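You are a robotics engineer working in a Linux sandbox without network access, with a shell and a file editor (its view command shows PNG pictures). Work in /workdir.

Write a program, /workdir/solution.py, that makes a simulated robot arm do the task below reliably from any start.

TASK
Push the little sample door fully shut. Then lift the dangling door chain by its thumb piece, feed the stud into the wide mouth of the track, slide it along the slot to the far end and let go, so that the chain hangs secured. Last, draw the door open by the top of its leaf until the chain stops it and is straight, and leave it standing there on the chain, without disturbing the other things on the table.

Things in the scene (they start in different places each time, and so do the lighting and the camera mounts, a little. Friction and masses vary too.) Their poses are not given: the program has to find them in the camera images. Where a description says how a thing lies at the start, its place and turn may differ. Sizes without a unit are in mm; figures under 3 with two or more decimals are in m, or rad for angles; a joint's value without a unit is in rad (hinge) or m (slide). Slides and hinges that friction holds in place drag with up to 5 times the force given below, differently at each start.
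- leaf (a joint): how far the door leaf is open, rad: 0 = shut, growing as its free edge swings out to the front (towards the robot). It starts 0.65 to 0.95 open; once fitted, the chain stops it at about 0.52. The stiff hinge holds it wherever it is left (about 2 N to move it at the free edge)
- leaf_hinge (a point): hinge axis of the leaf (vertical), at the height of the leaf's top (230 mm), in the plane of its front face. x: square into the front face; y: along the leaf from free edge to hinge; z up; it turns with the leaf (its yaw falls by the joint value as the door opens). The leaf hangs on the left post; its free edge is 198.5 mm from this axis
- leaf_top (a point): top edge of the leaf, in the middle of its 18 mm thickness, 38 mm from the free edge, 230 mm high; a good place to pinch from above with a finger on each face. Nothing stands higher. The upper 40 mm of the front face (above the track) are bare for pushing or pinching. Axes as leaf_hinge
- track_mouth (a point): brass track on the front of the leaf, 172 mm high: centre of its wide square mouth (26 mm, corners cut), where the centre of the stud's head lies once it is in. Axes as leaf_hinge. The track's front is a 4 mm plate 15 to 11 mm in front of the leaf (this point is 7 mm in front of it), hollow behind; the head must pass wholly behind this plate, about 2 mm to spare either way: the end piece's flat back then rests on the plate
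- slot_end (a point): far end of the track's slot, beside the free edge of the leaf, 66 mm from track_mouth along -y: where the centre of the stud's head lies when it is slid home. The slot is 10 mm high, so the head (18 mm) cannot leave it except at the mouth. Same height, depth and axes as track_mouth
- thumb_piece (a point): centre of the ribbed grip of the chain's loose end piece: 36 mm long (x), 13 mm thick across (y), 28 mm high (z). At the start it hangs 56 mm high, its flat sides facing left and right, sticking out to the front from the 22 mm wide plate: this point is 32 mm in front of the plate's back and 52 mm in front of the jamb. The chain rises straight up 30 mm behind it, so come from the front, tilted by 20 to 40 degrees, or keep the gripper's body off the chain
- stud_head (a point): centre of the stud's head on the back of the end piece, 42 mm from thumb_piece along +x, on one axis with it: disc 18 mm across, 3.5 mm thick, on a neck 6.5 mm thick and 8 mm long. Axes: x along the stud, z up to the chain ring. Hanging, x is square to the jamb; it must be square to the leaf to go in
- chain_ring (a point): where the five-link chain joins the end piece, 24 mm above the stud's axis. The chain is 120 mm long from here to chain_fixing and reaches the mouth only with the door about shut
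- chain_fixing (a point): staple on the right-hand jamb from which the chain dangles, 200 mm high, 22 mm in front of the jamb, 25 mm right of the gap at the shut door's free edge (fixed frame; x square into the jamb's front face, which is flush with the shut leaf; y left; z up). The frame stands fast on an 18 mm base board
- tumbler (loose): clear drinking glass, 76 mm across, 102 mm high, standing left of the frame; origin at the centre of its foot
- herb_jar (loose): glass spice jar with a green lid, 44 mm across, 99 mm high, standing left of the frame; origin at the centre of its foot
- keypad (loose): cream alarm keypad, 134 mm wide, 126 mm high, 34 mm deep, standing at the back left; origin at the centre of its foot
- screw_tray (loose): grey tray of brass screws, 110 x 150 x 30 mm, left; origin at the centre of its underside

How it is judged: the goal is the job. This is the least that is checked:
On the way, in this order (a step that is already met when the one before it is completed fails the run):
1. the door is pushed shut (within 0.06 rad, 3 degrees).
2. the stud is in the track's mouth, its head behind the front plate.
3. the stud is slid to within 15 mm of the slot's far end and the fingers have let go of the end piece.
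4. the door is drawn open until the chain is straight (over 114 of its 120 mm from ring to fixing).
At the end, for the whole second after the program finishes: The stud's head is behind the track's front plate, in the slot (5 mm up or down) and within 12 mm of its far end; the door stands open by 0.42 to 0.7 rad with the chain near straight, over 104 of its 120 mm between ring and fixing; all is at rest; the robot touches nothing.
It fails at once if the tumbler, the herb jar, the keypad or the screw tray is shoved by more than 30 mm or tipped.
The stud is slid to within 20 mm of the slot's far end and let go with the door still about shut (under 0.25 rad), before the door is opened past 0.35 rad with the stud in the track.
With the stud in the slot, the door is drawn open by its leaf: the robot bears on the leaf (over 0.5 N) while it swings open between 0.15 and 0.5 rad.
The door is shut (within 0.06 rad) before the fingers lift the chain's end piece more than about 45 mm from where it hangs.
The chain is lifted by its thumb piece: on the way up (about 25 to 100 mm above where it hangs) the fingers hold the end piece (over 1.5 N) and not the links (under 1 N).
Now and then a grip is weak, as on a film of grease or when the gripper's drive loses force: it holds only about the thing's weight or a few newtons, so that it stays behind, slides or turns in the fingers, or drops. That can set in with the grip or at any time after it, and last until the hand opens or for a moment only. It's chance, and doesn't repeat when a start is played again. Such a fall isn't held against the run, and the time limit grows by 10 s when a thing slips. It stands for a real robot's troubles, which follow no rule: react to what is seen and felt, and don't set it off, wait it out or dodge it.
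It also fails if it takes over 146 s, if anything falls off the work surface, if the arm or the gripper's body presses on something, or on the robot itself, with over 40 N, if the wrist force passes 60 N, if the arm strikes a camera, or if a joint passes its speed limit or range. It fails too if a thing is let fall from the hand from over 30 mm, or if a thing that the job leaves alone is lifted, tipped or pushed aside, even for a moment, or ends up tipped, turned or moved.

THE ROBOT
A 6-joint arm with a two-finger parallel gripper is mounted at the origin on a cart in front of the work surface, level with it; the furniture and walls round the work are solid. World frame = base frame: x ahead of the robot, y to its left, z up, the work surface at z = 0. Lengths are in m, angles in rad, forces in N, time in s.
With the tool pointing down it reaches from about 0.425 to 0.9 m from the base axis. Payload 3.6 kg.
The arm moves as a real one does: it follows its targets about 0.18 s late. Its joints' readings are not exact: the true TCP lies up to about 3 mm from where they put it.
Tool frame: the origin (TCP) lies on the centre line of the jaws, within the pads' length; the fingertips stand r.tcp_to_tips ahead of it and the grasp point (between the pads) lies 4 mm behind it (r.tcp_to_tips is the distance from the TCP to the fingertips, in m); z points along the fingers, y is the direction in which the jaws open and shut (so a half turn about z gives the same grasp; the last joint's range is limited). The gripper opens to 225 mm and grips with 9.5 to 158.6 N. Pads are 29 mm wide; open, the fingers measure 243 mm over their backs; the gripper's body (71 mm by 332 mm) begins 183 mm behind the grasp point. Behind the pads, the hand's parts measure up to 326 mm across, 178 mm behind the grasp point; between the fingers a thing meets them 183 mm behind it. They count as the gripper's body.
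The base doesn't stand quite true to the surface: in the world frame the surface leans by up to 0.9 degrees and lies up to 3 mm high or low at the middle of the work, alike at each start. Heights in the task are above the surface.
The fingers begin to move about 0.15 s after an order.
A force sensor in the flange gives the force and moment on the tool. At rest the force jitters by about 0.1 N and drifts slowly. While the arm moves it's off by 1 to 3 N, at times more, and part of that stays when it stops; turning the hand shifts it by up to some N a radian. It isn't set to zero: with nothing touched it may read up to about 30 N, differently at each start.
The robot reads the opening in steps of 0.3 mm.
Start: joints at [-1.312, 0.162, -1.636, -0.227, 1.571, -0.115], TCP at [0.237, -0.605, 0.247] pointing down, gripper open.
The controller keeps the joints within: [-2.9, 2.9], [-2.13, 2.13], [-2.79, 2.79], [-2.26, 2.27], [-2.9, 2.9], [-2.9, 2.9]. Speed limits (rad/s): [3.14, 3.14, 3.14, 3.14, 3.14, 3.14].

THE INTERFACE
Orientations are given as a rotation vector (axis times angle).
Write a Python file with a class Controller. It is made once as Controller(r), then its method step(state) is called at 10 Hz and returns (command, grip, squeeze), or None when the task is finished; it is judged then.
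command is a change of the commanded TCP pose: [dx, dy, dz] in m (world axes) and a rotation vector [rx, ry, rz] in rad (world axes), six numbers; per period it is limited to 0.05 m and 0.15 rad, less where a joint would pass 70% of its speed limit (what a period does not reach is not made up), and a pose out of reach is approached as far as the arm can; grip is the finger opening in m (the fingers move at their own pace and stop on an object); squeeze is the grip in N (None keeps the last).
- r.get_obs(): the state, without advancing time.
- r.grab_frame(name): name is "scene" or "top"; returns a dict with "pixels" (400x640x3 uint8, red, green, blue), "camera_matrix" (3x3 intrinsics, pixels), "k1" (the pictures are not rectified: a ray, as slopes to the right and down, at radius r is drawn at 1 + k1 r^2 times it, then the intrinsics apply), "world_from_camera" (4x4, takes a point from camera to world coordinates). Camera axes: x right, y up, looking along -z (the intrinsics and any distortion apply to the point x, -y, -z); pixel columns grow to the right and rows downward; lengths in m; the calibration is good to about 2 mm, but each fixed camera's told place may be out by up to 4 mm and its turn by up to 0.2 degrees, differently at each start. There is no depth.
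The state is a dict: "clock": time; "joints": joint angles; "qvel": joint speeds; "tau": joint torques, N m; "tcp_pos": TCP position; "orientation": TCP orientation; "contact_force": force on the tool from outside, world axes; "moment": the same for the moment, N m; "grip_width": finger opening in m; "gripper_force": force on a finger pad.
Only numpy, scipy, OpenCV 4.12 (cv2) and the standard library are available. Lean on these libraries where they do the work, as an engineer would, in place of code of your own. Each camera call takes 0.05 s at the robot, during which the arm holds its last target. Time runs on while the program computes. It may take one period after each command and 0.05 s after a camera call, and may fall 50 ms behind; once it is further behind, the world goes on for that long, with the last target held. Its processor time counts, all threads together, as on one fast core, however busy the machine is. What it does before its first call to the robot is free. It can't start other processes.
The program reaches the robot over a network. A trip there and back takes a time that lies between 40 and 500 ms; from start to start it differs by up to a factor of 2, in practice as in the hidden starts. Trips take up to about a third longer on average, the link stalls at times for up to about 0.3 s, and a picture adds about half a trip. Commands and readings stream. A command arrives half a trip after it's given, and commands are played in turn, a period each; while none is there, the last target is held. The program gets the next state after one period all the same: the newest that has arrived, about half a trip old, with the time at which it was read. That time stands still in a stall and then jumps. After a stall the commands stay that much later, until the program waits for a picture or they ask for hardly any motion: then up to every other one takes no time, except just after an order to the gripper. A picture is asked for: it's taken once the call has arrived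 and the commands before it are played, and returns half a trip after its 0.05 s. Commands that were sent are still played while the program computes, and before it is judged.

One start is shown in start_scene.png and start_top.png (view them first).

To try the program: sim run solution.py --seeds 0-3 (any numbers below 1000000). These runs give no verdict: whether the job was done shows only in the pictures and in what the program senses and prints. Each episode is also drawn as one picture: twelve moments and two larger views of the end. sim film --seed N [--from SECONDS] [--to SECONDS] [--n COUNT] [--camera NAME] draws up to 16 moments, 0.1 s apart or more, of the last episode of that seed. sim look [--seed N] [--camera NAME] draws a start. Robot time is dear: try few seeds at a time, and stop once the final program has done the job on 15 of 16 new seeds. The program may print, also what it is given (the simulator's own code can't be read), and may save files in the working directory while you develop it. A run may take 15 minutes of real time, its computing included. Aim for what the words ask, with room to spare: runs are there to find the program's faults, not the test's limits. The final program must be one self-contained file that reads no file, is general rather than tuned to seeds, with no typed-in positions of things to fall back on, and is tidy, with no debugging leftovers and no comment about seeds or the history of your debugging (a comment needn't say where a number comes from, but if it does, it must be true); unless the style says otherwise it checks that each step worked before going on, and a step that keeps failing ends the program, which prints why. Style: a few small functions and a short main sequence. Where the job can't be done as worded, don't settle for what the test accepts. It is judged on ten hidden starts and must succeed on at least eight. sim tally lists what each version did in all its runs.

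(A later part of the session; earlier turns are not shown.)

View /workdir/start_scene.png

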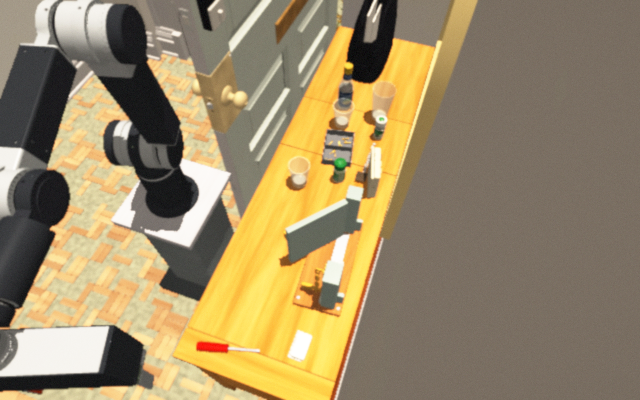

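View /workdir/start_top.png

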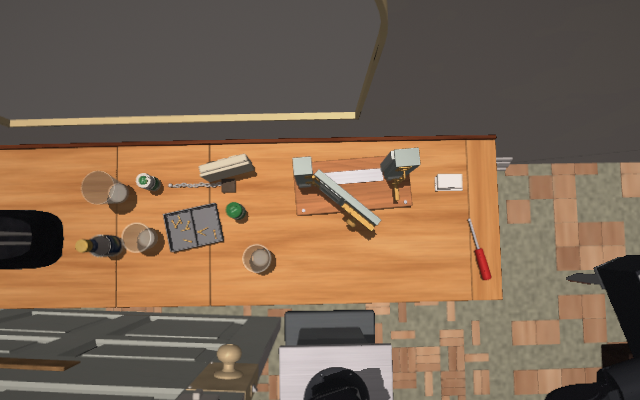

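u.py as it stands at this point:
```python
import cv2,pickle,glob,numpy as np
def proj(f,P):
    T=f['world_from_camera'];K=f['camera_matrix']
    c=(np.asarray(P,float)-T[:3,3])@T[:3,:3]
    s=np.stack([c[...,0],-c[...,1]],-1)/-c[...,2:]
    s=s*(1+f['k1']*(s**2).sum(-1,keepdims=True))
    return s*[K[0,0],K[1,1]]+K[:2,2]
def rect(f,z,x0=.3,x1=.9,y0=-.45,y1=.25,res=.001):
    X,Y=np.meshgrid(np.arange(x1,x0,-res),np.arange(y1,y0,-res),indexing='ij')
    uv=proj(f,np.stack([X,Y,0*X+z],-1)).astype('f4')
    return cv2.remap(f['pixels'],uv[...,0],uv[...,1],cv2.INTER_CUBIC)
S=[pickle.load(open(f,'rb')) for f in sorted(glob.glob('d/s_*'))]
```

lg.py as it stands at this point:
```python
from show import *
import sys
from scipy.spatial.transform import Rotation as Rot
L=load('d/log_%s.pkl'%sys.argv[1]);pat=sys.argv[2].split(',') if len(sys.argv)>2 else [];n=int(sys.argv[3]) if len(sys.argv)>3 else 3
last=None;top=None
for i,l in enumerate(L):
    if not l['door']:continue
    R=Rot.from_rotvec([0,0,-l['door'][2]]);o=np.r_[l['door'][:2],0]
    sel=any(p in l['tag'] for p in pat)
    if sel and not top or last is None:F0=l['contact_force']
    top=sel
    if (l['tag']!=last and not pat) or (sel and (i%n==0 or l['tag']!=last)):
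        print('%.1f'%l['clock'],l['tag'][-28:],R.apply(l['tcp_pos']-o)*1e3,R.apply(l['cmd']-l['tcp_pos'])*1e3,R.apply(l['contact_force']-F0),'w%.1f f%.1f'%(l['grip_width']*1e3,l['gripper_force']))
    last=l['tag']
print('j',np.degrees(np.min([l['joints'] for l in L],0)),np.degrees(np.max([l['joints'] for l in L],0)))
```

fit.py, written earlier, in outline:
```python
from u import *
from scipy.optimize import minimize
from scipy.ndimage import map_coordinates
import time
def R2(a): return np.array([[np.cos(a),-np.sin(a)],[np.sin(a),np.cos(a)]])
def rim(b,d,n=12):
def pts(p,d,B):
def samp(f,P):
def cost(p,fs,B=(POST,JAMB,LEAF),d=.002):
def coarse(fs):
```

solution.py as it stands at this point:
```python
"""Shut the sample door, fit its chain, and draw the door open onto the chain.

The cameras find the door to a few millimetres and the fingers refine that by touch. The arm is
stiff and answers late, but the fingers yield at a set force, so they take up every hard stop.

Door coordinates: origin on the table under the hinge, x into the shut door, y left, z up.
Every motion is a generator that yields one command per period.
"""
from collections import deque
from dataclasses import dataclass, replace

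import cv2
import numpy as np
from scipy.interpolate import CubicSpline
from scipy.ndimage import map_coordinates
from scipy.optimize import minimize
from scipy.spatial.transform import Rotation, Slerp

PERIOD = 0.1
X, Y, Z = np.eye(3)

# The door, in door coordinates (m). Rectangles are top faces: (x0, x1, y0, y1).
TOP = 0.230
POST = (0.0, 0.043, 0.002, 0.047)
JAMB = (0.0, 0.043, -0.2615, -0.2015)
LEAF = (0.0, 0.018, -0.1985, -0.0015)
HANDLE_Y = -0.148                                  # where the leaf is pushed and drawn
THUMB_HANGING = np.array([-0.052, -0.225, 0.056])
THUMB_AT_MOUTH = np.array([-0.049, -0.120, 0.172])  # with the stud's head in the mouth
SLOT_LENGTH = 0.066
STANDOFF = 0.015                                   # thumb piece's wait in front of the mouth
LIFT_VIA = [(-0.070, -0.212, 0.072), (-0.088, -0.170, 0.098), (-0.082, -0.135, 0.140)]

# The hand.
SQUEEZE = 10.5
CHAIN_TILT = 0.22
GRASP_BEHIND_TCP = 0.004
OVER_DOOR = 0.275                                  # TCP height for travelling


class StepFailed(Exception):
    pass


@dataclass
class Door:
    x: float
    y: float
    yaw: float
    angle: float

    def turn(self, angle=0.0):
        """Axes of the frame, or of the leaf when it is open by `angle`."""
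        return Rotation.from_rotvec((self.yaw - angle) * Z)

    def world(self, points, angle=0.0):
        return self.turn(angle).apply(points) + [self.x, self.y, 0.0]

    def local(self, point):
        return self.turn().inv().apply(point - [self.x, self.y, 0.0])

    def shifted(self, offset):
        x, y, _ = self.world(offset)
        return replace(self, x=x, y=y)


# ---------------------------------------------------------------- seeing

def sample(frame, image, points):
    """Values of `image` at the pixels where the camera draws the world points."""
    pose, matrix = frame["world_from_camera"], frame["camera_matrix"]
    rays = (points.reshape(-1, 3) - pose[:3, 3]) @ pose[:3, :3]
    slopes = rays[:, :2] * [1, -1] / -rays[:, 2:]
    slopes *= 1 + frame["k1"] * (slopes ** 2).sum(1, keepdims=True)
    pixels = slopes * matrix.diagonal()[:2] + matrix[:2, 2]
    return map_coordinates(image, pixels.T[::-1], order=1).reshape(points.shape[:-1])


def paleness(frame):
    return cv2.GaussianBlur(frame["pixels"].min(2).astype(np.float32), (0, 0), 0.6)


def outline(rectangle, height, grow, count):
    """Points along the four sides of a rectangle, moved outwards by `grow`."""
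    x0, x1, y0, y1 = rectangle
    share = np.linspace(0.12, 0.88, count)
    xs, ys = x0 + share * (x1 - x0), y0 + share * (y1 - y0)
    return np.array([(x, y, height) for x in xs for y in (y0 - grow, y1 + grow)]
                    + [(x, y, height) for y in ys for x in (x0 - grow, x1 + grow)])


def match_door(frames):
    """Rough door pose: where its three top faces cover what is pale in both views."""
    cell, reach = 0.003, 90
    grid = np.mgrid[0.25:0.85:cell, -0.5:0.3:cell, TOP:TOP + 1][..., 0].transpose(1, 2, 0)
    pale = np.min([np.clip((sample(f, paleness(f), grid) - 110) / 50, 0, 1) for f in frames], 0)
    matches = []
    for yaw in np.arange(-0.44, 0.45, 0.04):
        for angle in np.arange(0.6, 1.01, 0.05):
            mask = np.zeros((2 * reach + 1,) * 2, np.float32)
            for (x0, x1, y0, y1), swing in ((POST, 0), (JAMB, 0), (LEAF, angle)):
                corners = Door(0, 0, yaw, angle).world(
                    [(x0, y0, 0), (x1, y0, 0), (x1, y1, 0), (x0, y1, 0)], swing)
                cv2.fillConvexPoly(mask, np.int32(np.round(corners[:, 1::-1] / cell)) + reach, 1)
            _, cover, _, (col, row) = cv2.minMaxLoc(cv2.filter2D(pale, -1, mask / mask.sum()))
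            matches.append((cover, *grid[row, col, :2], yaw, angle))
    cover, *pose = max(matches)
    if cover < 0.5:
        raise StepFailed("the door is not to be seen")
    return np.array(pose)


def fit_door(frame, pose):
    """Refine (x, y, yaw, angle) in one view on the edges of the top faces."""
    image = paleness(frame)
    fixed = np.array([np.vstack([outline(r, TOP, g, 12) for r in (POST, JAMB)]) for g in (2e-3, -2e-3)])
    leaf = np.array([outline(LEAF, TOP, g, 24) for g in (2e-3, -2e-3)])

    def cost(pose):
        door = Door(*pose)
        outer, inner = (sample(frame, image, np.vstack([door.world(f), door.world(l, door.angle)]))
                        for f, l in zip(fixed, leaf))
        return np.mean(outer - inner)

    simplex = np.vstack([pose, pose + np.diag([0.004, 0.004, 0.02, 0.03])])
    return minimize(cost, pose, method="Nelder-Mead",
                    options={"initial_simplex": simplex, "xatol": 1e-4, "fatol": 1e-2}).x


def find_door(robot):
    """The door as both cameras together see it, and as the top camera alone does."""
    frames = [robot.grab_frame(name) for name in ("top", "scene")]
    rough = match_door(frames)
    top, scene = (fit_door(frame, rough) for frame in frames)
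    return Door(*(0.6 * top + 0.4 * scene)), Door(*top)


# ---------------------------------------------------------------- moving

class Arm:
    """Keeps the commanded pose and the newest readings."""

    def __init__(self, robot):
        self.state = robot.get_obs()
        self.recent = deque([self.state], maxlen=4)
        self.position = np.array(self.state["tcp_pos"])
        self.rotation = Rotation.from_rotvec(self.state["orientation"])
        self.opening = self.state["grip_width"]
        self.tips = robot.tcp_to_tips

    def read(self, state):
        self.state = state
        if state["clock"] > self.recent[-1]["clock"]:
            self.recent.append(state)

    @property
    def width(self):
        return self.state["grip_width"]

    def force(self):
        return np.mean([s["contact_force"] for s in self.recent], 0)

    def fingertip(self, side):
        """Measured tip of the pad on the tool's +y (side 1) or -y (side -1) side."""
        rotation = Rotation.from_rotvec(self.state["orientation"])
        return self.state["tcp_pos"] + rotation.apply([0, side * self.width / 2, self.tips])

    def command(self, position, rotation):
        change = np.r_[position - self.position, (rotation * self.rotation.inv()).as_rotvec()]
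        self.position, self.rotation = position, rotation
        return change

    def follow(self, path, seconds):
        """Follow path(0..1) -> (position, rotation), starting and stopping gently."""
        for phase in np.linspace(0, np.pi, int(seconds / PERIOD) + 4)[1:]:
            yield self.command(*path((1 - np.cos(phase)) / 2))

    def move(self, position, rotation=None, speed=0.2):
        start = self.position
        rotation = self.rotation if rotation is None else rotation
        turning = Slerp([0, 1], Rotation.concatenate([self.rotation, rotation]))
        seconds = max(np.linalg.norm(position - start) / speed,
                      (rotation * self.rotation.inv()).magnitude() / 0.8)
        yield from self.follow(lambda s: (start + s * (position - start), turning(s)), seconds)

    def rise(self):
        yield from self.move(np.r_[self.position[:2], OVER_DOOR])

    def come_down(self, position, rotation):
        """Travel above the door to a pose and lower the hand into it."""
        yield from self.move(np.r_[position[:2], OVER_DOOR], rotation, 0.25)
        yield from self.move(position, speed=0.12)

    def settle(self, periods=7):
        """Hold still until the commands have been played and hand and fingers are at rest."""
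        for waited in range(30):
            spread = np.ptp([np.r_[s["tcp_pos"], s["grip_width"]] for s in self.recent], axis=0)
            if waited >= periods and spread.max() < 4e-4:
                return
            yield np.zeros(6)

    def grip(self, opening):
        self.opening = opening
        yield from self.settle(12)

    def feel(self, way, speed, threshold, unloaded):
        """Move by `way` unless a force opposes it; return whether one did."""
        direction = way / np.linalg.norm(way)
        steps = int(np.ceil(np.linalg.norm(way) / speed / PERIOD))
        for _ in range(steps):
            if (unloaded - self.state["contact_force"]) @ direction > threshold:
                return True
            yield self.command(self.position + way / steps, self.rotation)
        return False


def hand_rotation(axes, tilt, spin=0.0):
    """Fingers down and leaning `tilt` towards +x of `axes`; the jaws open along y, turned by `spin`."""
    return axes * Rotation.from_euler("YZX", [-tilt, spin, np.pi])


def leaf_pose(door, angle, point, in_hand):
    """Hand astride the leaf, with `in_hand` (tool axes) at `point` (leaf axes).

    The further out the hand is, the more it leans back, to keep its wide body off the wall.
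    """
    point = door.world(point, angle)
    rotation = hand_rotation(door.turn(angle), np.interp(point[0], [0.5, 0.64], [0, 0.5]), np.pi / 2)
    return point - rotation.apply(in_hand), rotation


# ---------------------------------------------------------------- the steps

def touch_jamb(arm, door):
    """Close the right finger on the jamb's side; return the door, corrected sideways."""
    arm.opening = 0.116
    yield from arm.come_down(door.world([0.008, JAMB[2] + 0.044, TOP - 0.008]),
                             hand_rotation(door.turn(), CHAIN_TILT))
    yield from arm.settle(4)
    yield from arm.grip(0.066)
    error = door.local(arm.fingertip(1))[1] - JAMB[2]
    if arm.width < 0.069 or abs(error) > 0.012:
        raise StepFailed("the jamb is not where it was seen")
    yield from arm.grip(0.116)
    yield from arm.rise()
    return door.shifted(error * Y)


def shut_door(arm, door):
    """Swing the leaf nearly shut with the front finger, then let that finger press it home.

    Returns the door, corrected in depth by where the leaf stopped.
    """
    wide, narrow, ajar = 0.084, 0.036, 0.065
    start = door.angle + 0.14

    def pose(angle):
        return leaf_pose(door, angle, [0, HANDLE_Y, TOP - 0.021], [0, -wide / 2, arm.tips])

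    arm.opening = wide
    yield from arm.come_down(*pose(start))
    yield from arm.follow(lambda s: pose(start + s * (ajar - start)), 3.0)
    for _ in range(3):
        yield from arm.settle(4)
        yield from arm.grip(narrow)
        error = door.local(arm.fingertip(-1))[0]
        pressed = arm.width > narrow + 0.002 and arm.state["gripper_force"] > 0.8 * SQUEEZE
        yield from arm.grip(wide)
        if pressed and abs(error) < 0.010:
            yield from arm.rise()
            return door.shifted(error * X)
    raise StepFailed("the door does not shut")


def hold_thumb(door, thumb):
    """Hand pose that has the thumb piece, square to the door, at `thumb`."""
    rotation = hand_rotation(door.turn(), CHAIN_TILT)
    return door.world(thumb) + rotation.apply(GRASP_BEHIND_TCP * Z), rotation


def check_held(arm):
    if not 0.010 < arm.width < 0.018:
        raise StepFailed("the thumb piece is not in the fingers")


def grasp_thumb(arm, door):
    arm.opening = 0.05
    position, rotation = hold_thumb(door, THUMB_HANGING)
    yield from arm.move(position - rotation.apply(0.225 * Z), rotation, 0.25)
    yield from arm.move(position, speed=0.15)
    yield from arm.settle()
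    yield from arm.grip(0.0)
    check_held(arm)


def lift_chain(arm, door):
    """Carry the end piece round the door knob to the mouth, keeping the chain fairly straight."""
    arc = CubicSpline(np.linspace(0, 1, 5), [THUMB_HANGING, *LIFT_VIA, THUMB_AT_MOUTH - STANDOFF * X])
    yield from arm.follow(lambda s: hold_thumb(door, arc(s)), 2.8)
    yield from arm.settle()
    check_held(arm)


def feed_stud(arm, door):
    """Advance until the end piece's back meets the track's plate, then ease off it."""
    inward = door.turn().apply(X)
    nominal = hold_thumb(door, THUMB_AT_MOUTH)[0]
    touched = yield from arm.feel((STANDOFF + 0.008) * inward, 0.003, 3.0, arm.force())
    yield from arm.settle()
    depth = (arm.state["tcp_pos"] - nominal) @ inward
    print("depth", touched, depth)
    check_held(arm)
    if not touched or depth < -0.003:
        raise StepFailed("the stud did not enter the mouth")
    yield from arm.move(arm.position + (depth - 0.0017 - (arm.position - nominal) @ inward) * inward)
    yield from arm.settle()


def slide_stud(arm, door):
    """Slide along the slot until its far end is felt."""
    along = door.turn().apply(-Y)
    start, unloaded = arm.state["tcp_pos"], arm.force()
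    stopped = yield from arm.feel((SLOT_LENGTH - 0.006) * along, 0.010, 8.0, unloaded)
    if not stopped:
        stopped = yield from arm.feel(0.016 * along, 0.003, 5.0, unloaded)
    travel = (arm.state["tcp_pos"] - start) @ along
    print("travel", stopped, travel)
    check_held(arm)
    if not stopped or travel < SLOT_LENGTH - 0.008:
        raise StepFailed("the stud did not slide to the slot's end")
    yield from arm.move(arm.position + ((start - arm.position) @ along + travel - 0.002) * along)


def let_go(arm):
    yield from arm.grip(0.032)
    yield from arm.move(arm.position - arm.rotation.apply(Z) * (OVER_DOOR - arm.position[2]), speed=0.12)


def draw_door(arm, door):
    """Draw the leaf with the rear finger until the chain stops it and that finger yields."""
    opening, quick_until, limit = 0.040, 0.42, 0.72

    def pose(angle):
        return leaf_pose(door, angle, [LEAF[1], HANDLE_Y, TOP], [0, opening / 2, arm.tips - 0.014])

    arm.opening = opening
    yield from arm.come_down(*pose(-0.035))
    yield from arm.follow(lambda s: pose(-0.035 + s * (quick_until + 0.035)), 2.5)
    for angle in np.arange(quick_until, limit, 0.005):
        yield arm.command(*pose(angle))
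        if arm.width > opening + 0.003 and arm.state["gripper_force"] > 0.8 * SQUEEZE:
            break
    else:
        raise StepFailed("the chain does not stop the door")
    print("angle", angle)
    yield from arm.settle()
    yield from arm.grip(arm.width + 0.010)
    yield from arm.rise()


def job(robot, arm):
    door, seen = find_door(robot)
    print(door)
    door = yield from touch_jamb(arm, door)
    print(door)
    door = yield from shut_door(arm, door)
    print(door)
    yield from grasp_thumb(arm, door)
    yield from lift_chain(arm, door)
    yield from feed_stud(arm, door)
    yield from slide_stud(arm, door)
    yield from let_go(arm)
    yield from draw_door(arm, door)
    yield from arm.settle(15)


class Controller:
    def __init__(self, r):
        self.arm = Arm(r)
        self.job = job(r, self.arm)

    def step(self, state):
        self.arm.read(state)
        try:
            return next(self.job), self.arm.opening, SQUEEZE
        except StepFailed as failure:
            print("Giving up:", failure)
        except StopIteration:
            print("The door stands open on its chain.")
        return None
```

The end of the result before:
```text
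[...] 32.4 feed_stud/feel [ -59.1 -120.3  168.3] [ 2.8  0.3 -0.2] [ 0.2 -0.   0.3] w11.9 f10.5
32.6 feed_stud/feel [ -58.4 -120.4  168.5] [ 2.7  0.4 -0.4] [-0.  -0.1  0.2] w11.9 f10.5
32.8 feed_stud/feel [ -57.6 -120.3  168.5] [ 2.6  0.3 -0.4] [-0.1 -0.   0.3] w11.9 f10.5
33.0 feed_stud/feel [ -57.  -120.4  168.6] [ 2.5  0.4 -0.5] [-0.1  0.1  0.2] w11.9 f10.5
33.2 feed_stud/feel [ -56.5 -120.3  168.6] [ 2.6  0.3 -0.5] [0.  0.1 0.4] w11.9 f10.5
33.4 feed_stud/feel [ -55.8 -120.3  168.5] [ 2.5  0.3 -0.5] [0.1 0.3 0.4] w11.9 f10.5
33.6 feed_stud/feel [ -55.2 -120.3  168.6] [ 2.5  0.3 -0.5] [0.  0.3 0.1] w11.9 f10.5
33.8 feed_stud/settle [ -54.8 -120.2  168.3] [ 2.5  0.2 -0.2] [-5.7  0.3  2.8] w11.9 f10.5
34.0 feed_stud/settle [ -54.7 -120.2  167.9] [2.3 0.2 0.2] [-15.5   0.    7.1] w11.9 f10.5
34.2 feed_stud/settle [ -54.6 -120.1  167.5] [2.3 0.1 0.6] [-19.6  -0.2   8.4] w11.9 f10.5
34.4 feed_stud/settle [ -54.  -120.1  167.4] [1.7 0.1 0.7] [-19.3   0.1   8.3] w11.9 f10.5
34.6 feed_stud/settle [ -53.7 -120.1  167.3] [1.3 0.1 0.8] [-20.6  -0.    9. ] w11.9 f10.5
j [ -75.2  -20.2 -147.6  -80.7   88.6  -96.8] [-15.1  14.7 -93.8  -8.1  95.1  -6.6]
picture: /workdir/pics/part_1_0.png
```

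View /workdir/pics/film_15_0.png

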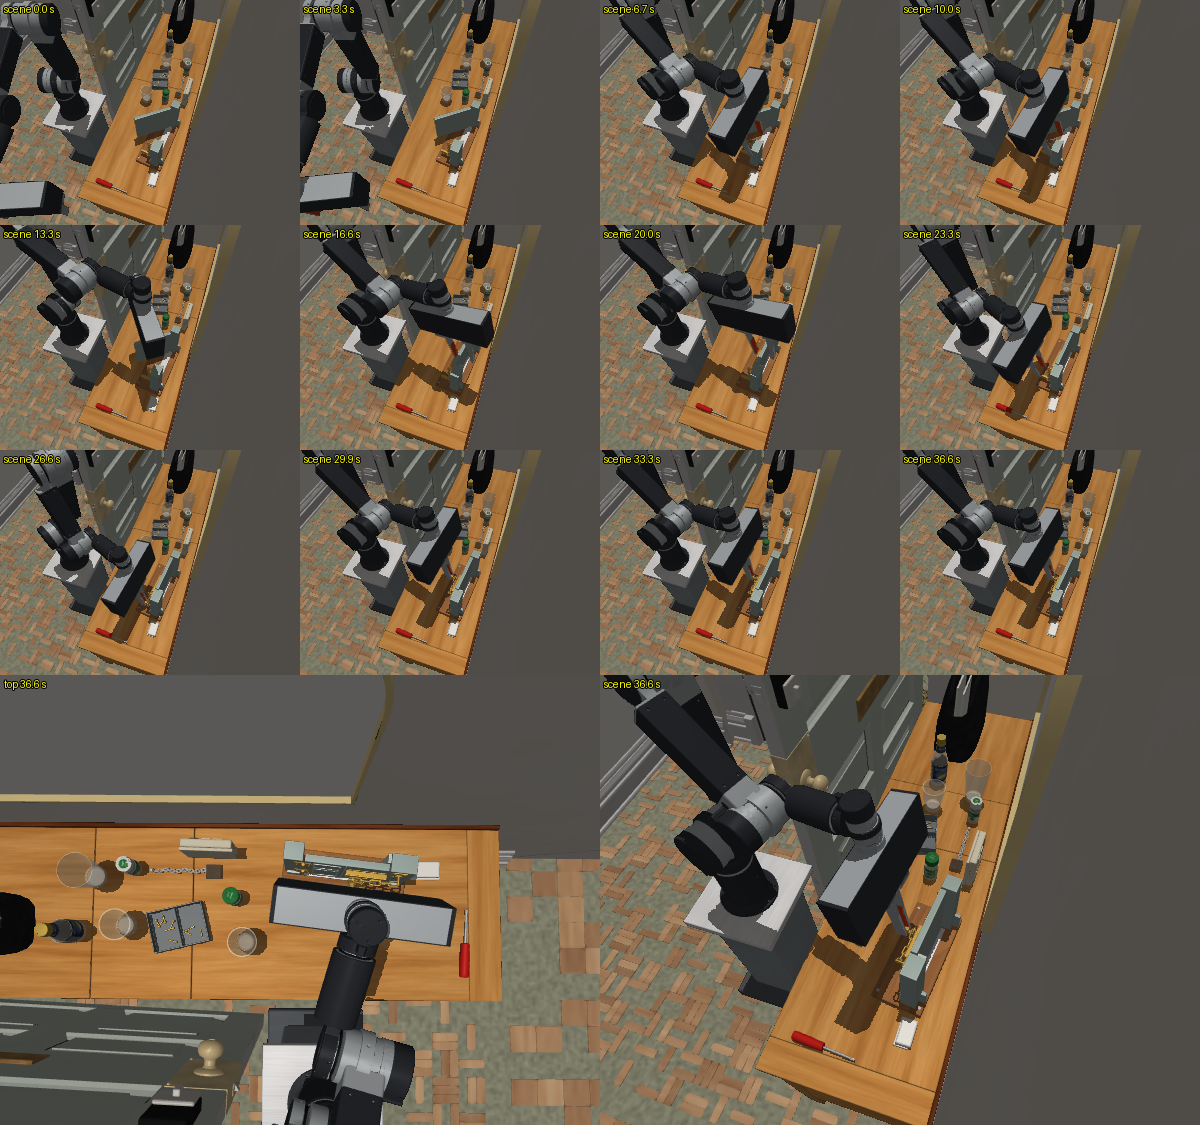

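```bash
cd /workdir; cat > tail2.py <<'E'

def snap(r,arm,door,name):
    _pk.dump(dict(door=(door.x,door.y,door.yaw),st=arm.state,F={n:[r.grab_frame(n) for i in range(2)] for n in ('top','scene')}),open('/workdir/d/snap_%s.pkl'%name,'wb'))
def job(robot, arm):
    door, seen = find_door(robot)
    door = yield from touch_jamb(arm, door)
    door = yield from shut_door(arm, door)
    yield from arm.move(*hold_thumb(door,np.array([-.13,-.3,.3])));yield from arm.settle()
    snap(robot,arm,door,'0')
    yield from grasp_thumb(arm, door)
    snap(robot,arm,door,'1')
    yield from lift_chain(arm, door)
    snap(robot,arm,door,'2')
    inward = door.turn().apply(X)
    for dy,dz in ((0,0),(0,.004),(0,-.004),(.004,0),(-.004,0)):
        p=hold_thumb(door,THUMB_AT_MOUTH+[-.013,dy,dz])[0]
        yield from arm.move(p,speed=.02);yield from arm.settle()
        t=yield from arm.feel(.022*inward,.0012,2,arm.force())
        print(dy,dz,t,(arm.state['tcp_pos']-p)@inward-.013)
        yield from arm.settle()
        if dy==dz==0:snap(robot,arm,door,'3')
        yield from arm.move(p,speed=.02)
E
cat solution.py tail.py tail2.py > dev2.py; sim run dev2.py --seeds 0
cat > sn.py <<'E'
from u import *
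import sys
from scipy.spatial.transform import Rotation as Rot
rows=[]
for n in sys.argv[1:]:
    d=pickle.load(open('d/snap_%s.pkl'%n,'rb'));W=lambda P:Rot.from_rotvec([0,0,d['door'][2]]).apply(P)+[*d['door'][:2],0];r=[]
    for c,h in (('top',38),('scene',38)):
        f=d['F'][c][0];I=np.mean([g['pixels'] for g in d['F'][c]],0).astype('u1');u,v=proj(f,W([-.03,-.175,.13])).astype(int)
        k=6;A=cv2.resize(I[v-h:v+h,u-h:u+h],None,fx=k,fy=k,interpolation=cv2.INTER_CUBIC)
        for P in ([-.015,-.107,.159],[-.015,-.133,.159],[-.015,-.107,.185],[-.015,-.133,.185],[-.015,-.186,.172],[0,-.1985,.23],[0,-.1,.23]):
            q=(proj(f,W(P))-[u-h,v-h]+.5)*k;cv2.circle(A,tuple(int(x) for x in q),1,(255,0,255),-1)
        r.append(A)
    rows.append(np.vstack(r))
cv2.imwrite('a.png',np.hstack(rows)[...,::-1])
E
python3 sn.py 0 1 2 3
```

View /workdir/a.png

```text
seed 0: ran (112.59 s, 0.84 s of it while the program computed)
  peaks (forces smoothed over 0.04 s; joint_speed as a share of its limit): {'wrist_N': 28.87, 'joint_speed': 0.27}
  printed:
    log 6.85
    0 0 True 0.0021740695174554178
    0 0.004 True 0.0022490279366187815
    0 -0.004 True -0.008994950002616738
    0.004 0 True 0.0019794395723537334
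    -0.004 0 True -0.008463962776288417
    The door stands open on its chain.
seed 0 drawn, picture: /workdir/pics/film_16_0.png
1 run
```

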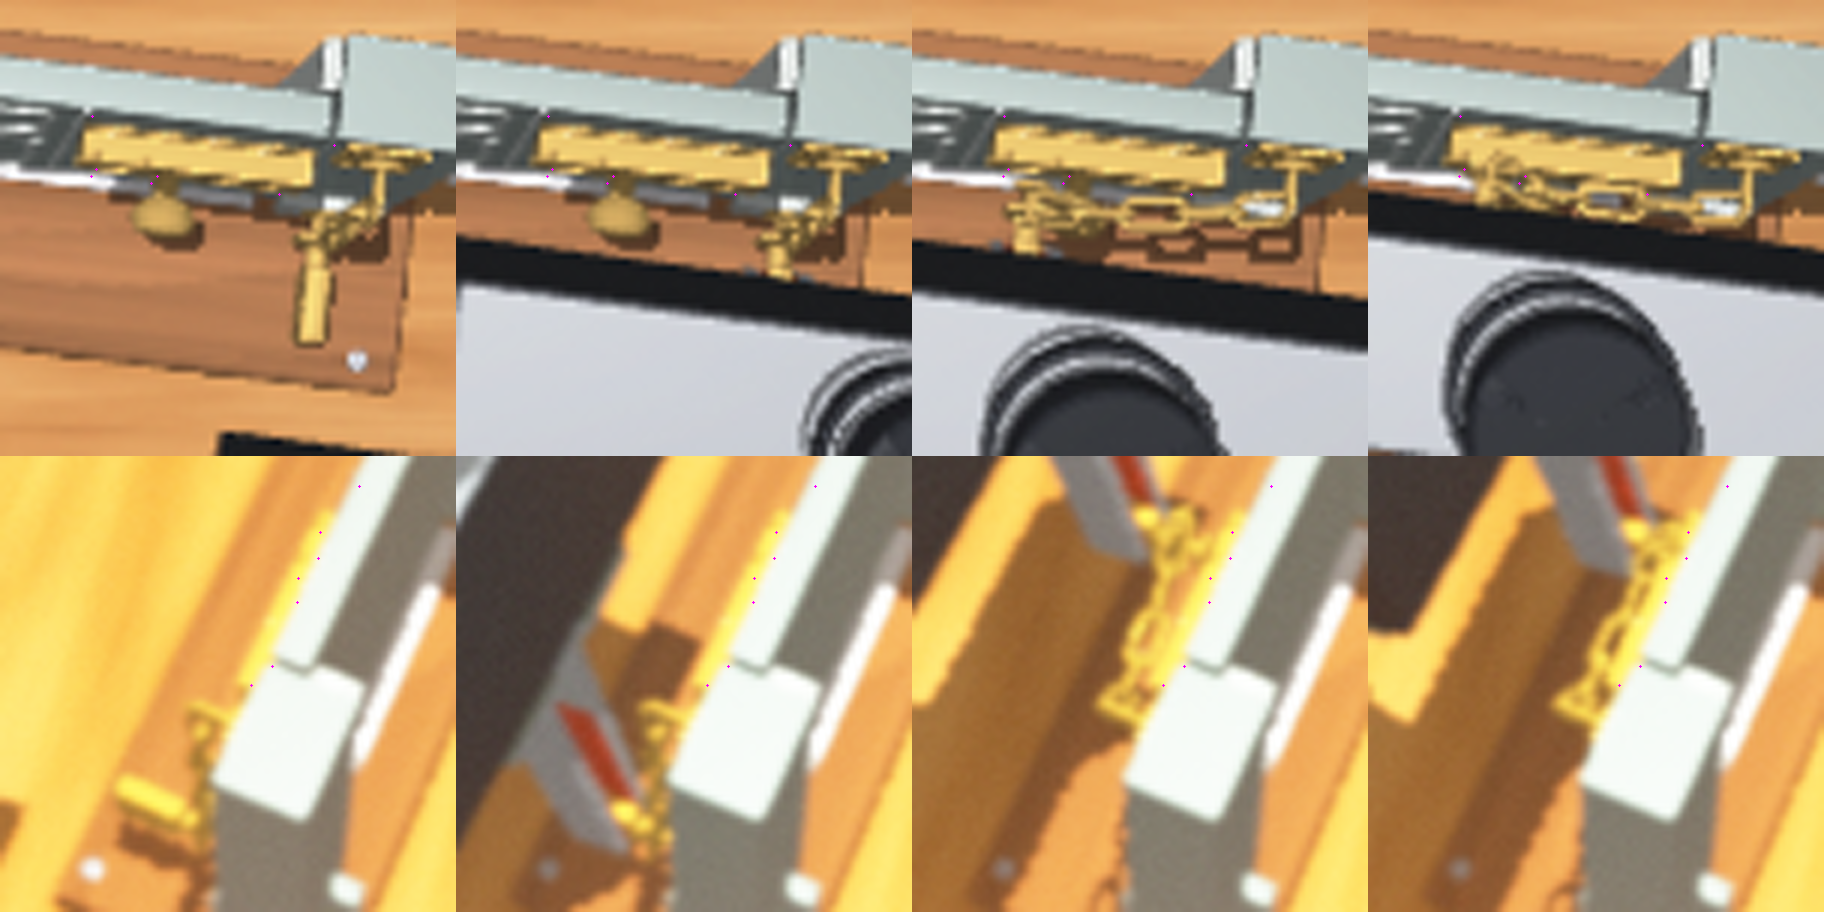

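```bash
cd /workdir; cat > tail2.py <<'E'

def job(robot, arm):
    door, seen = find_door(robot);d0=door
    door = yield from touch_jamb(arm, door)
    door = yield from shut_door(arm, door)
    print(np.round([door.x,door.y,door.yaw,door.angle],3),(d0.local(np.r_[door.x,door.y,0])*1e3).round(1))
    yield from grasp_thumb(arm, door)
    yield from lift_chain(arm, door)
    inward = door.turn().apply(X);n=hold_thumb(door,THUMB_AT_MOUTH)[0]
    rel=lambda:(door.turn().inv().apply(arm.state['tcp_pos']-n)*1e3).round(1)
    p=hold_thumb(door,THUMB_AT_MOUTH+[-.013,.002,.002])[0]
    yield from arm.move(p,speed=.02);yield from arm.settle()
    t=yield from arm.feel(.022*inward,.0015,2,arm.force());print('in',t,rel())
    c=arm.state['tcp_pos']-.007*inward
    for nm,d in (('left',Y),('right',-Y),('up',Z),('down',-Z)):
        yield from arm.move(c,speed=.01);yield from arm.settle()
        t=yield from arm.feel(door.turn().apply(d)*.01,.001,1.5,arm.force());print(nm,t,rel())
E
cat solution.py tail.py tail2.py > dev2.py; sim run dev2.py --seeds 0-3
```

```text
seed 0: ran (71.18 s, 0.86 s of it while the program computed)
  peaks (forces smoothed over 0.04 s; joint_speed as a share of its limit): {'wrist_N': 28.88, 'joint_speed': 0.3}
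  printed:
    log 6.85
    [ 0.607  0.051 -0.116  0.815] [-0.7 -3.6  0. ]
    in True [2.2 1.8 2.3]
    left True [-4.8  5.8  2.8]
    right True [-4.8 -3.5  2.5]
    up True [-4.8  1.6  5.4]
    down True [-4.5  1.6  0.3]
    The door stands open on its chain.
seed 1: ran (67.78 s, 0.87 s of it while the program computed)
  peaks (forces smoothed over 0.04 s; joint_speed as a share of its limit): {'wrist_N': 23.54, 'joint_speed': 0.28}
  printed:
    log 1.99
    [ 0.524 -0.056  0.242  0.818] [-1.4 -3.8  0. ]
    in True [1.1 1.5 2.5]
    left True [-6.1  6.1  2.9]
    right True [-5.8 -3.   3.1]
    up True [-6.   1.3  9.1]
    down True [-5.6  0.9  3.5]
    The door stands open on its chain.
seed 2: ran (69.64 s, 0.85 s of it while the program computed)
  peaks (forces smoothed over 0.04 s; joint_speed as a share of its limit): {'wrist_N': 25.67, 'joint_speed': 0.28}
  printed:
    log -0.51
    [ 0.565 -0.033 -0.086  0.734] [-2.5 -3.6  0. ]
    in True [2.2 1.7 2.3]
    left True [-5.1  5.9  2.7]
    right True [-4.7 -3.5  2.7]
    up True [-5.   1.3  5.5]
    down True [-4.6  1.4  0.4]
    The door stands open on its chain.
seed 3: ran (67.57 s, 0.87 s of it while the program computed)
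  peaks (forces smoothed over 0.04 s; joint_speed as a share of its limit): {'wrist_N': 23.98, 'joint_speed': 0.29}
  printed:
    log 6.23
    [ 0.577 -0.072  0.102  0.874] [-1.9  1.6  0. ]
    in True [2.1 1.6 2.3]
    left True [-5.   6.1  2.9]
    right True [-5.2 -3.4  2.5]
    up True [-5.   1.4  5.3]
    down True [-4.7  1.3 -0.2]
    The door stands open on its chain.
seed 0 drawn, picture: /workdir/pics/film_20_0.png
seed 1 drawn, picture: /workdir/pics/film_20_1.png
seed 2 drawn, picture: /workdir/pics/film_20_2.png
seed 3 drawn, picture: /workdir/pics/film_20_3.png
4 run
```

```bash
cd /workdir; python3 lg.py 1.99 feel,settle,move 4 | awk '$1>55' | cut -c1-130; echo;  python3 lg.py 6.85 feel,settle,move 4 | awk '$1>58' | cut -c1-130
```

```text
55.2 move/follow [ -53.9 -123.   171.2] [-0.1 -0.  -0.6] [-1.1  1.2 -0.4] w11.9 f10.5
55.6 move/follow [ -53.9 -123.3  171.2] [-0.1  3.9 -0.6] [-1.3  3.4  0.2] w11.9 f10.5
55.9 settle [ -53.9 -123.4  171.2] [-0.1  4.9 -0.6] [-1.2  4.   0.6] w11.9 f10.5
56.0 settle [ -53.9 -123.4  171.2] [-0.1  4.9 -0.6] [-1.4  4.1  0.6] w11.9 f10.5
56.4 settle [ -53.  -122.2  172.4] [-1.1  3.7 -1.8] [-0.6 -1.   0.1] w11.9 f10.5
56.8 settle [ -53.6 -119.   171.4] [-0.4  0.5 -0.8] [-0.6 -0.7 -0.4] w11.9 f10.5
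57.1 feel [ -53.8 -118.6  171.2] [-0.3  0.1 -0.5] [-0.9 -0.7 -0.3] w11.9 f10.5
57.2 feel [ -53.8 -118.6  171.2] [-0.3  0.1 -0.4] [-1.  -0.6 -0.5] w11.9 f10.5
57.6 feel [ -54.  -118.8  171.1] [-0.   0.3  0.1] [-0.9 -0.5 -0.3] w11.9 f10.5
58.0 feel [ -54.3 -118.5  170.7] [ 0.3 -0.1  0.9] [-1.1 -0.3 -0.5] w11.9 f10.5
58.4 feel [ -54.5 -118.3  171. ] [ 0.5 -0.3  1. ] [-0.8 -0.3 -0.3] w11.9 f10.5
58.8 feel [ -54.8 -117.9  170.9] [ 0.8 -0.6  1.5] [-0.8 -0.6 -0.5] w11.9 f10.5
59.2 feel [ -54.7 -118.   171.4] [ 0.7 -0.5  1.4] [-0.4 -0.7 -0.4] w11.9 f10.5
59.6 feel [ -54.  -118.8  172.9] [0.  0.2 0.3] [-0.7 -0.4 -0.6] w11.9 f10.5
60.0 feel [ -54.  -118.8  173.3] [-0.   0.3  0.2] [-0.9 -0.5 -0.8] w11.9 f10.5
60.4 feel [ -54.  -118.8  173.8] [-0.   0.3  0.2] [-0.9 -0.6 -0.9] w11.9 f10.5
60.8 feel [ -54.  -118.8  174.1] [0.  0.3 0.3] [-1.2 -0.6 -0.7] w11.9 f10.5
61.2 feel [ -54.  -118.8  174.6] [-0.   0.3  0.2] [-1.3 -0.3 -1. ] w11.9 f10.5
61.6 feel [ -54.  -118.8  174.9] [0.  0.3 0.3] [-1.1 -0.6 -0.9] w11.9 f10.5
62.0 feel [ -54.  -118.8  175.4] [-0.   0.3  0.2] [-1.2 -0.7 -0.9] w11.9 f10.5
62.4 feel [ -54.  -118.8  175.8] [-0.   0.3  0.2] [-1.1 -0.8 -1.1] w11.9 f10.5
62.8 feel [ -54.  -118.8  176.2] [-0.   0.3  0.2] [-0.8 -0.7 -1. ] w11.9 f10.5
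63.2 feel [ -54.  -118.8  176.6] [-0.   0.3  0.2] [-0.7 -0.5 -0.9] w11.9 f10.5
63.6 feel [ -54.  -118.8  176.9] [-0.   0.2  0.3] [-0.9 -0.6 -1. ] w11.9 f10.5
64.0 move/follow [ -54.1 -118.7  177.2] [0.1 0.2 0. ] [-0.5 -0.8 -2.1] w11.9 f10.5
64.4 move/follow [ -54.2 -118.6  177.4] [ 0.2  0.1 -4. ] [-0.2 -1.1 -4.4] w11.9 f10.5
64.8 move/follow [ -54.2 -118.6  177.6] [ 0.2  0.1 -7. ] [-0.7 -0.7 -5. ] w11.9 f10.5
64.9 settle [ -54.2 -118.6  177.6] [ 0.2  0.1 -7. ] [-1.  -0.3 -5.3] w11.9 f10.5
65.2 settle [ -52.4 -120.7  177.6] [-1.7  2.2 -7. ] [-0.6 -0.7 -0.2] w11.9 f10.5
65.6 settle [ -53.7 -119.1  171.9] [-0.3  0.6 -1.3] [-1.3 -0.   2. ] w11.9 f10.5
65.9 feel [ -53.7 -119.1  171.7] [-0.3  0.6 -1.2] [-1.5 -0.7  4.9] w11.9 f10.5
j [ -75.2  -11.7 -139.5  -66.8   90.  -129. ] [-28.5  16.9 -93.8  -7.9 101.   -6.6]

58.2 feel [ -52.9 -123.5  170.7] [ 0.  -0.8 -0.2] [-0.5 -0.3 -1. ] w11.9 f10.5
58.3 move/follow [ -52.9 -123.5  170.6] [ 0.  -0.6 -0.2] [-0.8  0.3 -1.2] w11.9 f10.5
58.6 move/follow [ -52.9 -123.7  170.6] [-0.   2.  -0.2] [-0.8  1.5 -1.6] w11.9 f10.5
59.0 move/follow [ -52.9 -124.1  170.6] [-0.   5.7 -0.2] [-0.5  3.6 -2.4] w11.9 f10.5
59.2 settle [ -52.9 -124.1  170.6] [ 0.   5.9 -0.2] [-0.7  3.6 -2.6] w11.9 f10.5
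59.4 settle [ -52.9 -123.9  170.6] [ 0.   5.7 -0.2] [-0.3  0.9 -2.7] w11.9 f10.5
59.8 settle [ -53.  -119.4  170.6] [ 0.1  1.2 -0.2] [-0.7 -1.6 -1.1] w11.9 f10.5
60.2 feel [ -53.1 -118.4  170.6] [ 0.2  0.2 -0.1] [-0.2 -1.8 -1.1] w11.9 f10.5
60.6 feel [ -53.1 -118.4  170.6] [0.2 0.2 0.3] [-0.5 -1.8 -1.2] w11.9 f10.5
61.0 feel [ -53.1 -118.4  170.7] [0.2 0.2 0.7] [-0.3 -1.9 -1.2] w11.9 f10.5
61.4 feel [ -53.  -118.4  171.3] [0.1 0.2 0.5] [-0.5 -1.6 -0.9] w11.9 f10.5
61.7 feel [ -52.9 -118.4  171.5] [-0.   0.2  0.6] [-0.4 -1.6 -1.4] w11.9 f10.5
62.1 feel [ -53.8 -118.3  170.9] [1.  0.1 1.6] [-0.3 -2.  -0.9] w11.9 f10.5
62.6 feel [ -52.9 -118.4  172.5] [-0.   0.2  0.4] [-0.8 -1.3 -1.2] w11.9 f10.5
63.0 feel [ -52.8 -118.4  172.9] [-0.1  0.2  0.4] [-0.8 -1.6 -1.1] w11.9 f10.5
63.4 feel [ -52.8 -118.4  173.4] [-0.1  0.2  0.4] [-0.5 -1.5 -1.4] w11.9 f10.5
63.7 move/follow [ -52.9 -118.4  173.5] [0.  0.2 0.2] [-0.5 -1.8 -2.8] w11.9 f10.5
63.8 move/follow [ -53.  -118.4  173.5] [ 0.1  0.2 -0.4] [-0.1 -1.7 -4. ] w11.9 f10.5
64.2 move/follow [ -53.1 -118.4  173.8] [ 0.2  0.2 -3.3] [-1.3 -1.5 -5.2] w11.9 f10.5
64.3 settle [ -53.1 -118.4  173.9] [ 0.2  0.2 -3.5] [-1.4 -1.7 -5.5] w11.9 f10.5
64.6 settle [ -53.  -118.4  174.1] [ 0.1  0.2 -3.7] [-1.4 -1.5 -5.1] w11.9 f10.5
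65.0 settle [ -49.9 -118.9  176. ] [-3.   0.7 -5.6] [-0.7 -1.4 -0.7] w11.9 f10.5
65.4 settle [ -52.3 -118.5  171.7] [-0.6  0.3 -1.2] [-0.5 -1.2 -0.8] w11.9 f10.5
65.7 feel [ -52.7 -118.4  171. ] [-0.1  0.2 -0.6] [-0.3 -1.4 -0.6] w11.9 f10.5
66.2 feel [ -52.8 -118.4  170.9] [-0.1  0.2 -1. ] [-0.6 -1.5 -0.7] w11.9 f10.5
66.6 feel [ -52.8 -118.4  170.9] [-0.1  0.2 -1.3] [-0.3 -1.7 -0.7] w11.9 f10.5
67.0 feel [ -52.5 -118.5  170.7] [-0.4  0.3 -1.5] [ 0.7 -1.9  0.7] w11.9 f10.5
67.4 feel [ -52.9 -118.4  169.9] [-0.   0.2 -1.2] [-0.2 -1.4 -0.6] w11.9 f10.5
67.8 feel [ -52.8 -118.4  169.6] [-0.1  0.2 -1.3] [-0.1 -1.5 -0.6] w11.9 f10.5
68.2 feel [ -52.8 -118.4  169.2] [-0.1  0.2 -1.3] [-0.7 -1.6 -0.5] w11.9 f10.5
68.6 feel [ -52.8 -118.4  168.9] [-0.1  0.2 -1.3] [-0.4 -1.7 -0.6] w11.9 f10.5
69.0 feel [ -52.7 -118.4  168.5] [-0.2  0.2 -1.4] [-0.8 -1.4 -0. ] w11.9 f10.5
j [ -75.2  -20.2 -147.6  -80.7   88.6  -96.8] [-15.   14.7 -93.8  -8.1  95.1  -6.6]
```

```bash
cd /workdir; python3 - <<'E'
s=open('solution.py').read()
s=s.replace("[-0.049, -0.120, 0.172])","[-0.049, -0.1187, 0.1738])")
s=s.replace("SQUEEZE = 10.5\n","SQUEEZE = 10.5\nFIRM_SQUEEZE = 30.0\n")
s=s.replace('''self.state["grip_width"]
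        self.tips''','''self.state["grip_width"]
        self.squeeze = SQUEEZE
        self.tips''')
s=s.replace("self.arm.opening, SQUEEZE","self.arm.opening, self.arm.squeeze")
s=s.replace('''    yield from arm.follow(lambda s: hold_thumb(door, arc(s)), 2.8)
    yield from arm.settle()
''','''    arm.squeeze = FIRM_SQUEEZE
    yield from arm.follow(lambda s: hold_thumb(door, arc(s)), 2.8)
    arm.squeeze = SQUEEZE
    yield from arm.settle()
''')
open('solution.py','w').write(s)
E
cat > tail2.py <<'E'

def job(robot, arm):
    home=arm.position,arm.rotation
    door, seen = find_door(robot)
    door = yield from touch_jamb(arm, door)
    door = yield from shut_door(arm, door)
    yield from grasp_thumb(arm, door)
    yield from lift_chain(arm, door)
    arm.opening=.05
    yield from arm.settle(12)
    yield from arm.move(arm.position - arm.rotation.apply(Z) * .12)
    yield from arm.move(*home,.3)
    F=[]
    for i in range(12):
        yield from arm.settle(3)
        F.append((arm.state['clock'],robot.grab_frame('top'),robot.grab_frame('scene')))
    _pk.dump(((seen.x,seen.y,seen.yaw),F),open('/workdir/d/drop_%.3f.pkl'%seen.x,'wb'))
E
cat solution.py tail.py tail2.py > dev2.py; sim run dev2.py --seeds 4-5
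cat solution.py tail.py > dev.py; sim run dev.py --seeds 0-3
python3 - <<'E'
from u import *
from fit import R2
rows=[]
for n in glob.glob('d/drop_*'):
  p,F=pickle.load(open(n,'rb'));print([round(f[0],1) for f in F]);R=[];R2_=[]
  for t,f,g in F:
    X,Y=np.meshgrid(np.arange(.03,-.1,-.0008),np.arange(-.16,-.29,-.0008),indexing='ij')
    P=np.dstack([np.stack([X,Y],-1)@R2(p[2]).T+p[:2],0*X+.07])
    for h,r in ((f,R),(g,R2_)):
      uv=proj(h,P).astype('f4');r.append(cv2.remap(h['pixels'],uv[...,0],uv[...,1],cv2.INTER_CUBIC))
  rows+=[np.hstack(R),np.hstack(R2_)]
cv2.imwrite('a.png',np.vstack(rows)[...,::-1])
E
```

View /workdir/a.png

```text
seed 4: ran (52.03 s, 0.72 s of it while the program computed)
  peaks (forces smoothed over 0.04 s; joint_speed as a share of its limit): {'wrist_N': 27.05, 'joint_speed': 0.3}
  printed:
    log -15.48
    The door stands open on its chain.
seed 5: ran (52.06 s, 0.7 s of it while the program computed)
  peaks (forces smoothed over 0.04 s; joint_speed as a share of its limit): {'wrist_N': 28.84, 'joint_speed': 0.3}
  printed:
    log 3.06
    The door stands open on its chain.
seed 4 drawn, picture: /workdir/pics/film_22_4.png
seed 5 drawn, picture: /workdir/pics/film_22_5.png
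2 run
seed 0: ran (67.49 s, 0.81 s of it while the program computed)
  peaks (forces smoothed over 0.04 s; joint_speed as a share of its limit): {'wrist_N': 33.7, 'joint_speed': 0.33}
  printed:
    log 6.85
    Door(x=np.float64(0.6082209758755072), y=np.float64(0.05486889144936071), yaw=np.float64(-0.11590600995465355), angle=np.float64(0.8147027118310128))
    Door(x=np.float64(0.6078030613207246), y=np.float64(0.051279419022287144), yaw=np.float64(-0.11590600995465355), angle=np.float64(0.8147027118310128))
    Door(x=np.float64(0.6071639322265338), y=np.float64(0.051353831448144704), yaw=np.float64(-0.11590600995465355), angle=np.float64(0.8147027118310128))
    depth True 0.0033208303386150595
    travel True 0.06647858981445233
    angle 0.6450000000000002
    The door stands open on its chain.
seed 1: ran (66.16 s, 0.84 s of it while the program computed)
  peaks (forces smoothed over 0.04 s; joint_speed as a share of its limit): {'wrist_N': 28.69, 'joint_speed': 0.32}
  printed:
    log 1.99
    Door(x=np.float64(0.5246502473834231), y=np.float64(-0.05208653231741696), yaw=np.float64(0.24200819389857042), angle=np.float64(0.8176680347899316))
    Door(x=np.float64(0.5255545254119653), y=np.float64(-0.055749857881007295), yaw=np.float64(0.24200819389857042), angle=np.float64(0.8176680347899316))
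    Door(x=np.float64(0.5242379562671887), y=np.float64(-0.05607484798358266), yaw=np.float64(0.24200819389857042), angle=np.float64(0.8176680347899316))
    depth True 0.002217321981885865
    travel True 0.0657225826247161
    angle 0.6350000000000002
    The door stands open on its chain.
seed 2: ran (67.03 s, 0.83 s of it while the program computed)
  peaks (forces smoothed over 0.04 s; joint_speed as a share of its limit): {'wrist_N': 28.4, 'joint_speed': 0.32}
  printed:
    log -0.51
    Door(x=np.float64(0.56780837367643), y=np.float64(-0.02991100068305355), yaw=np.float64(-0.08620521677237233), angle=np.float64(0.7341313012014113))
    Door(x=np.float64(0.5675012301750796), y=np.float64(-0.03346510455775978), yaw=np.float64(-0.08620521677237233), angle=np.float64(0.7341313012014113))
    Door(x=np.float64(0.5650094963076823), y=np.float64(-0.033249770428132194), yaw=np.float64(-0.08620521677237233), angle=np.float64(0.7341313012014113))
    depth True 0.0030445525617586186
    travel True 0.06611551834457809
    angle 0.6500000000000001
    The door stands open on its chain.
seed 3: ran (63.61 s, 0.8 s of it while the program computed)
  peaks (forces smoothed over 0.04 s; joint_speed as a share of its limit): {'wrist_N': 24.19, 'joint_speed': 0.33}
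  printed:
    log 6.23
    Door(x=np.float64(0.5788850998982121), y=np.float64(-0.07382202810663745), yaw=np.float64(0.10239310233930476), angle=np.float64(0.874362657751004))
    Door(x=np.float64(0.5787199340594167), y=np.float64(-0.07221461303176094), yaw=np.float64(0.10239310233930476), angle=np.float64(0.874362657751004))
    Door(x=np.float64(0.5769451945451108), y=np.float64(-0.07239697186682804), yaw=np.float64(0.10239310233930476), angle=np.float64(0.874362657751004))
    depth True 0.0020690110014873167
    travel True 0.06564683045630725
    angle 0.6200000000000001
    The door stands open on its chain.
seed 0 drawn, picture: /workdir/pics/film_26_0.png
seed 1 drawn, picture: /workdir/pics/film_26_1.png
seed 2 drawn, picture: /workdir/pics/film_26_2.png
seed 3 drawn, picture: /workdir/pics/film_26_3.png
4 run
[33.9, 35.4, 36.8, 38.2, 39.6, 41.1, 42.5, 43.8, 45.2, 46.6, 48.1, 49.4]
[33.3, 34.8, 36.3, 37.7, 39.2, 40.8, 42.2, 43.7, 45.1, 46.5, 48.0, 49.4]
```

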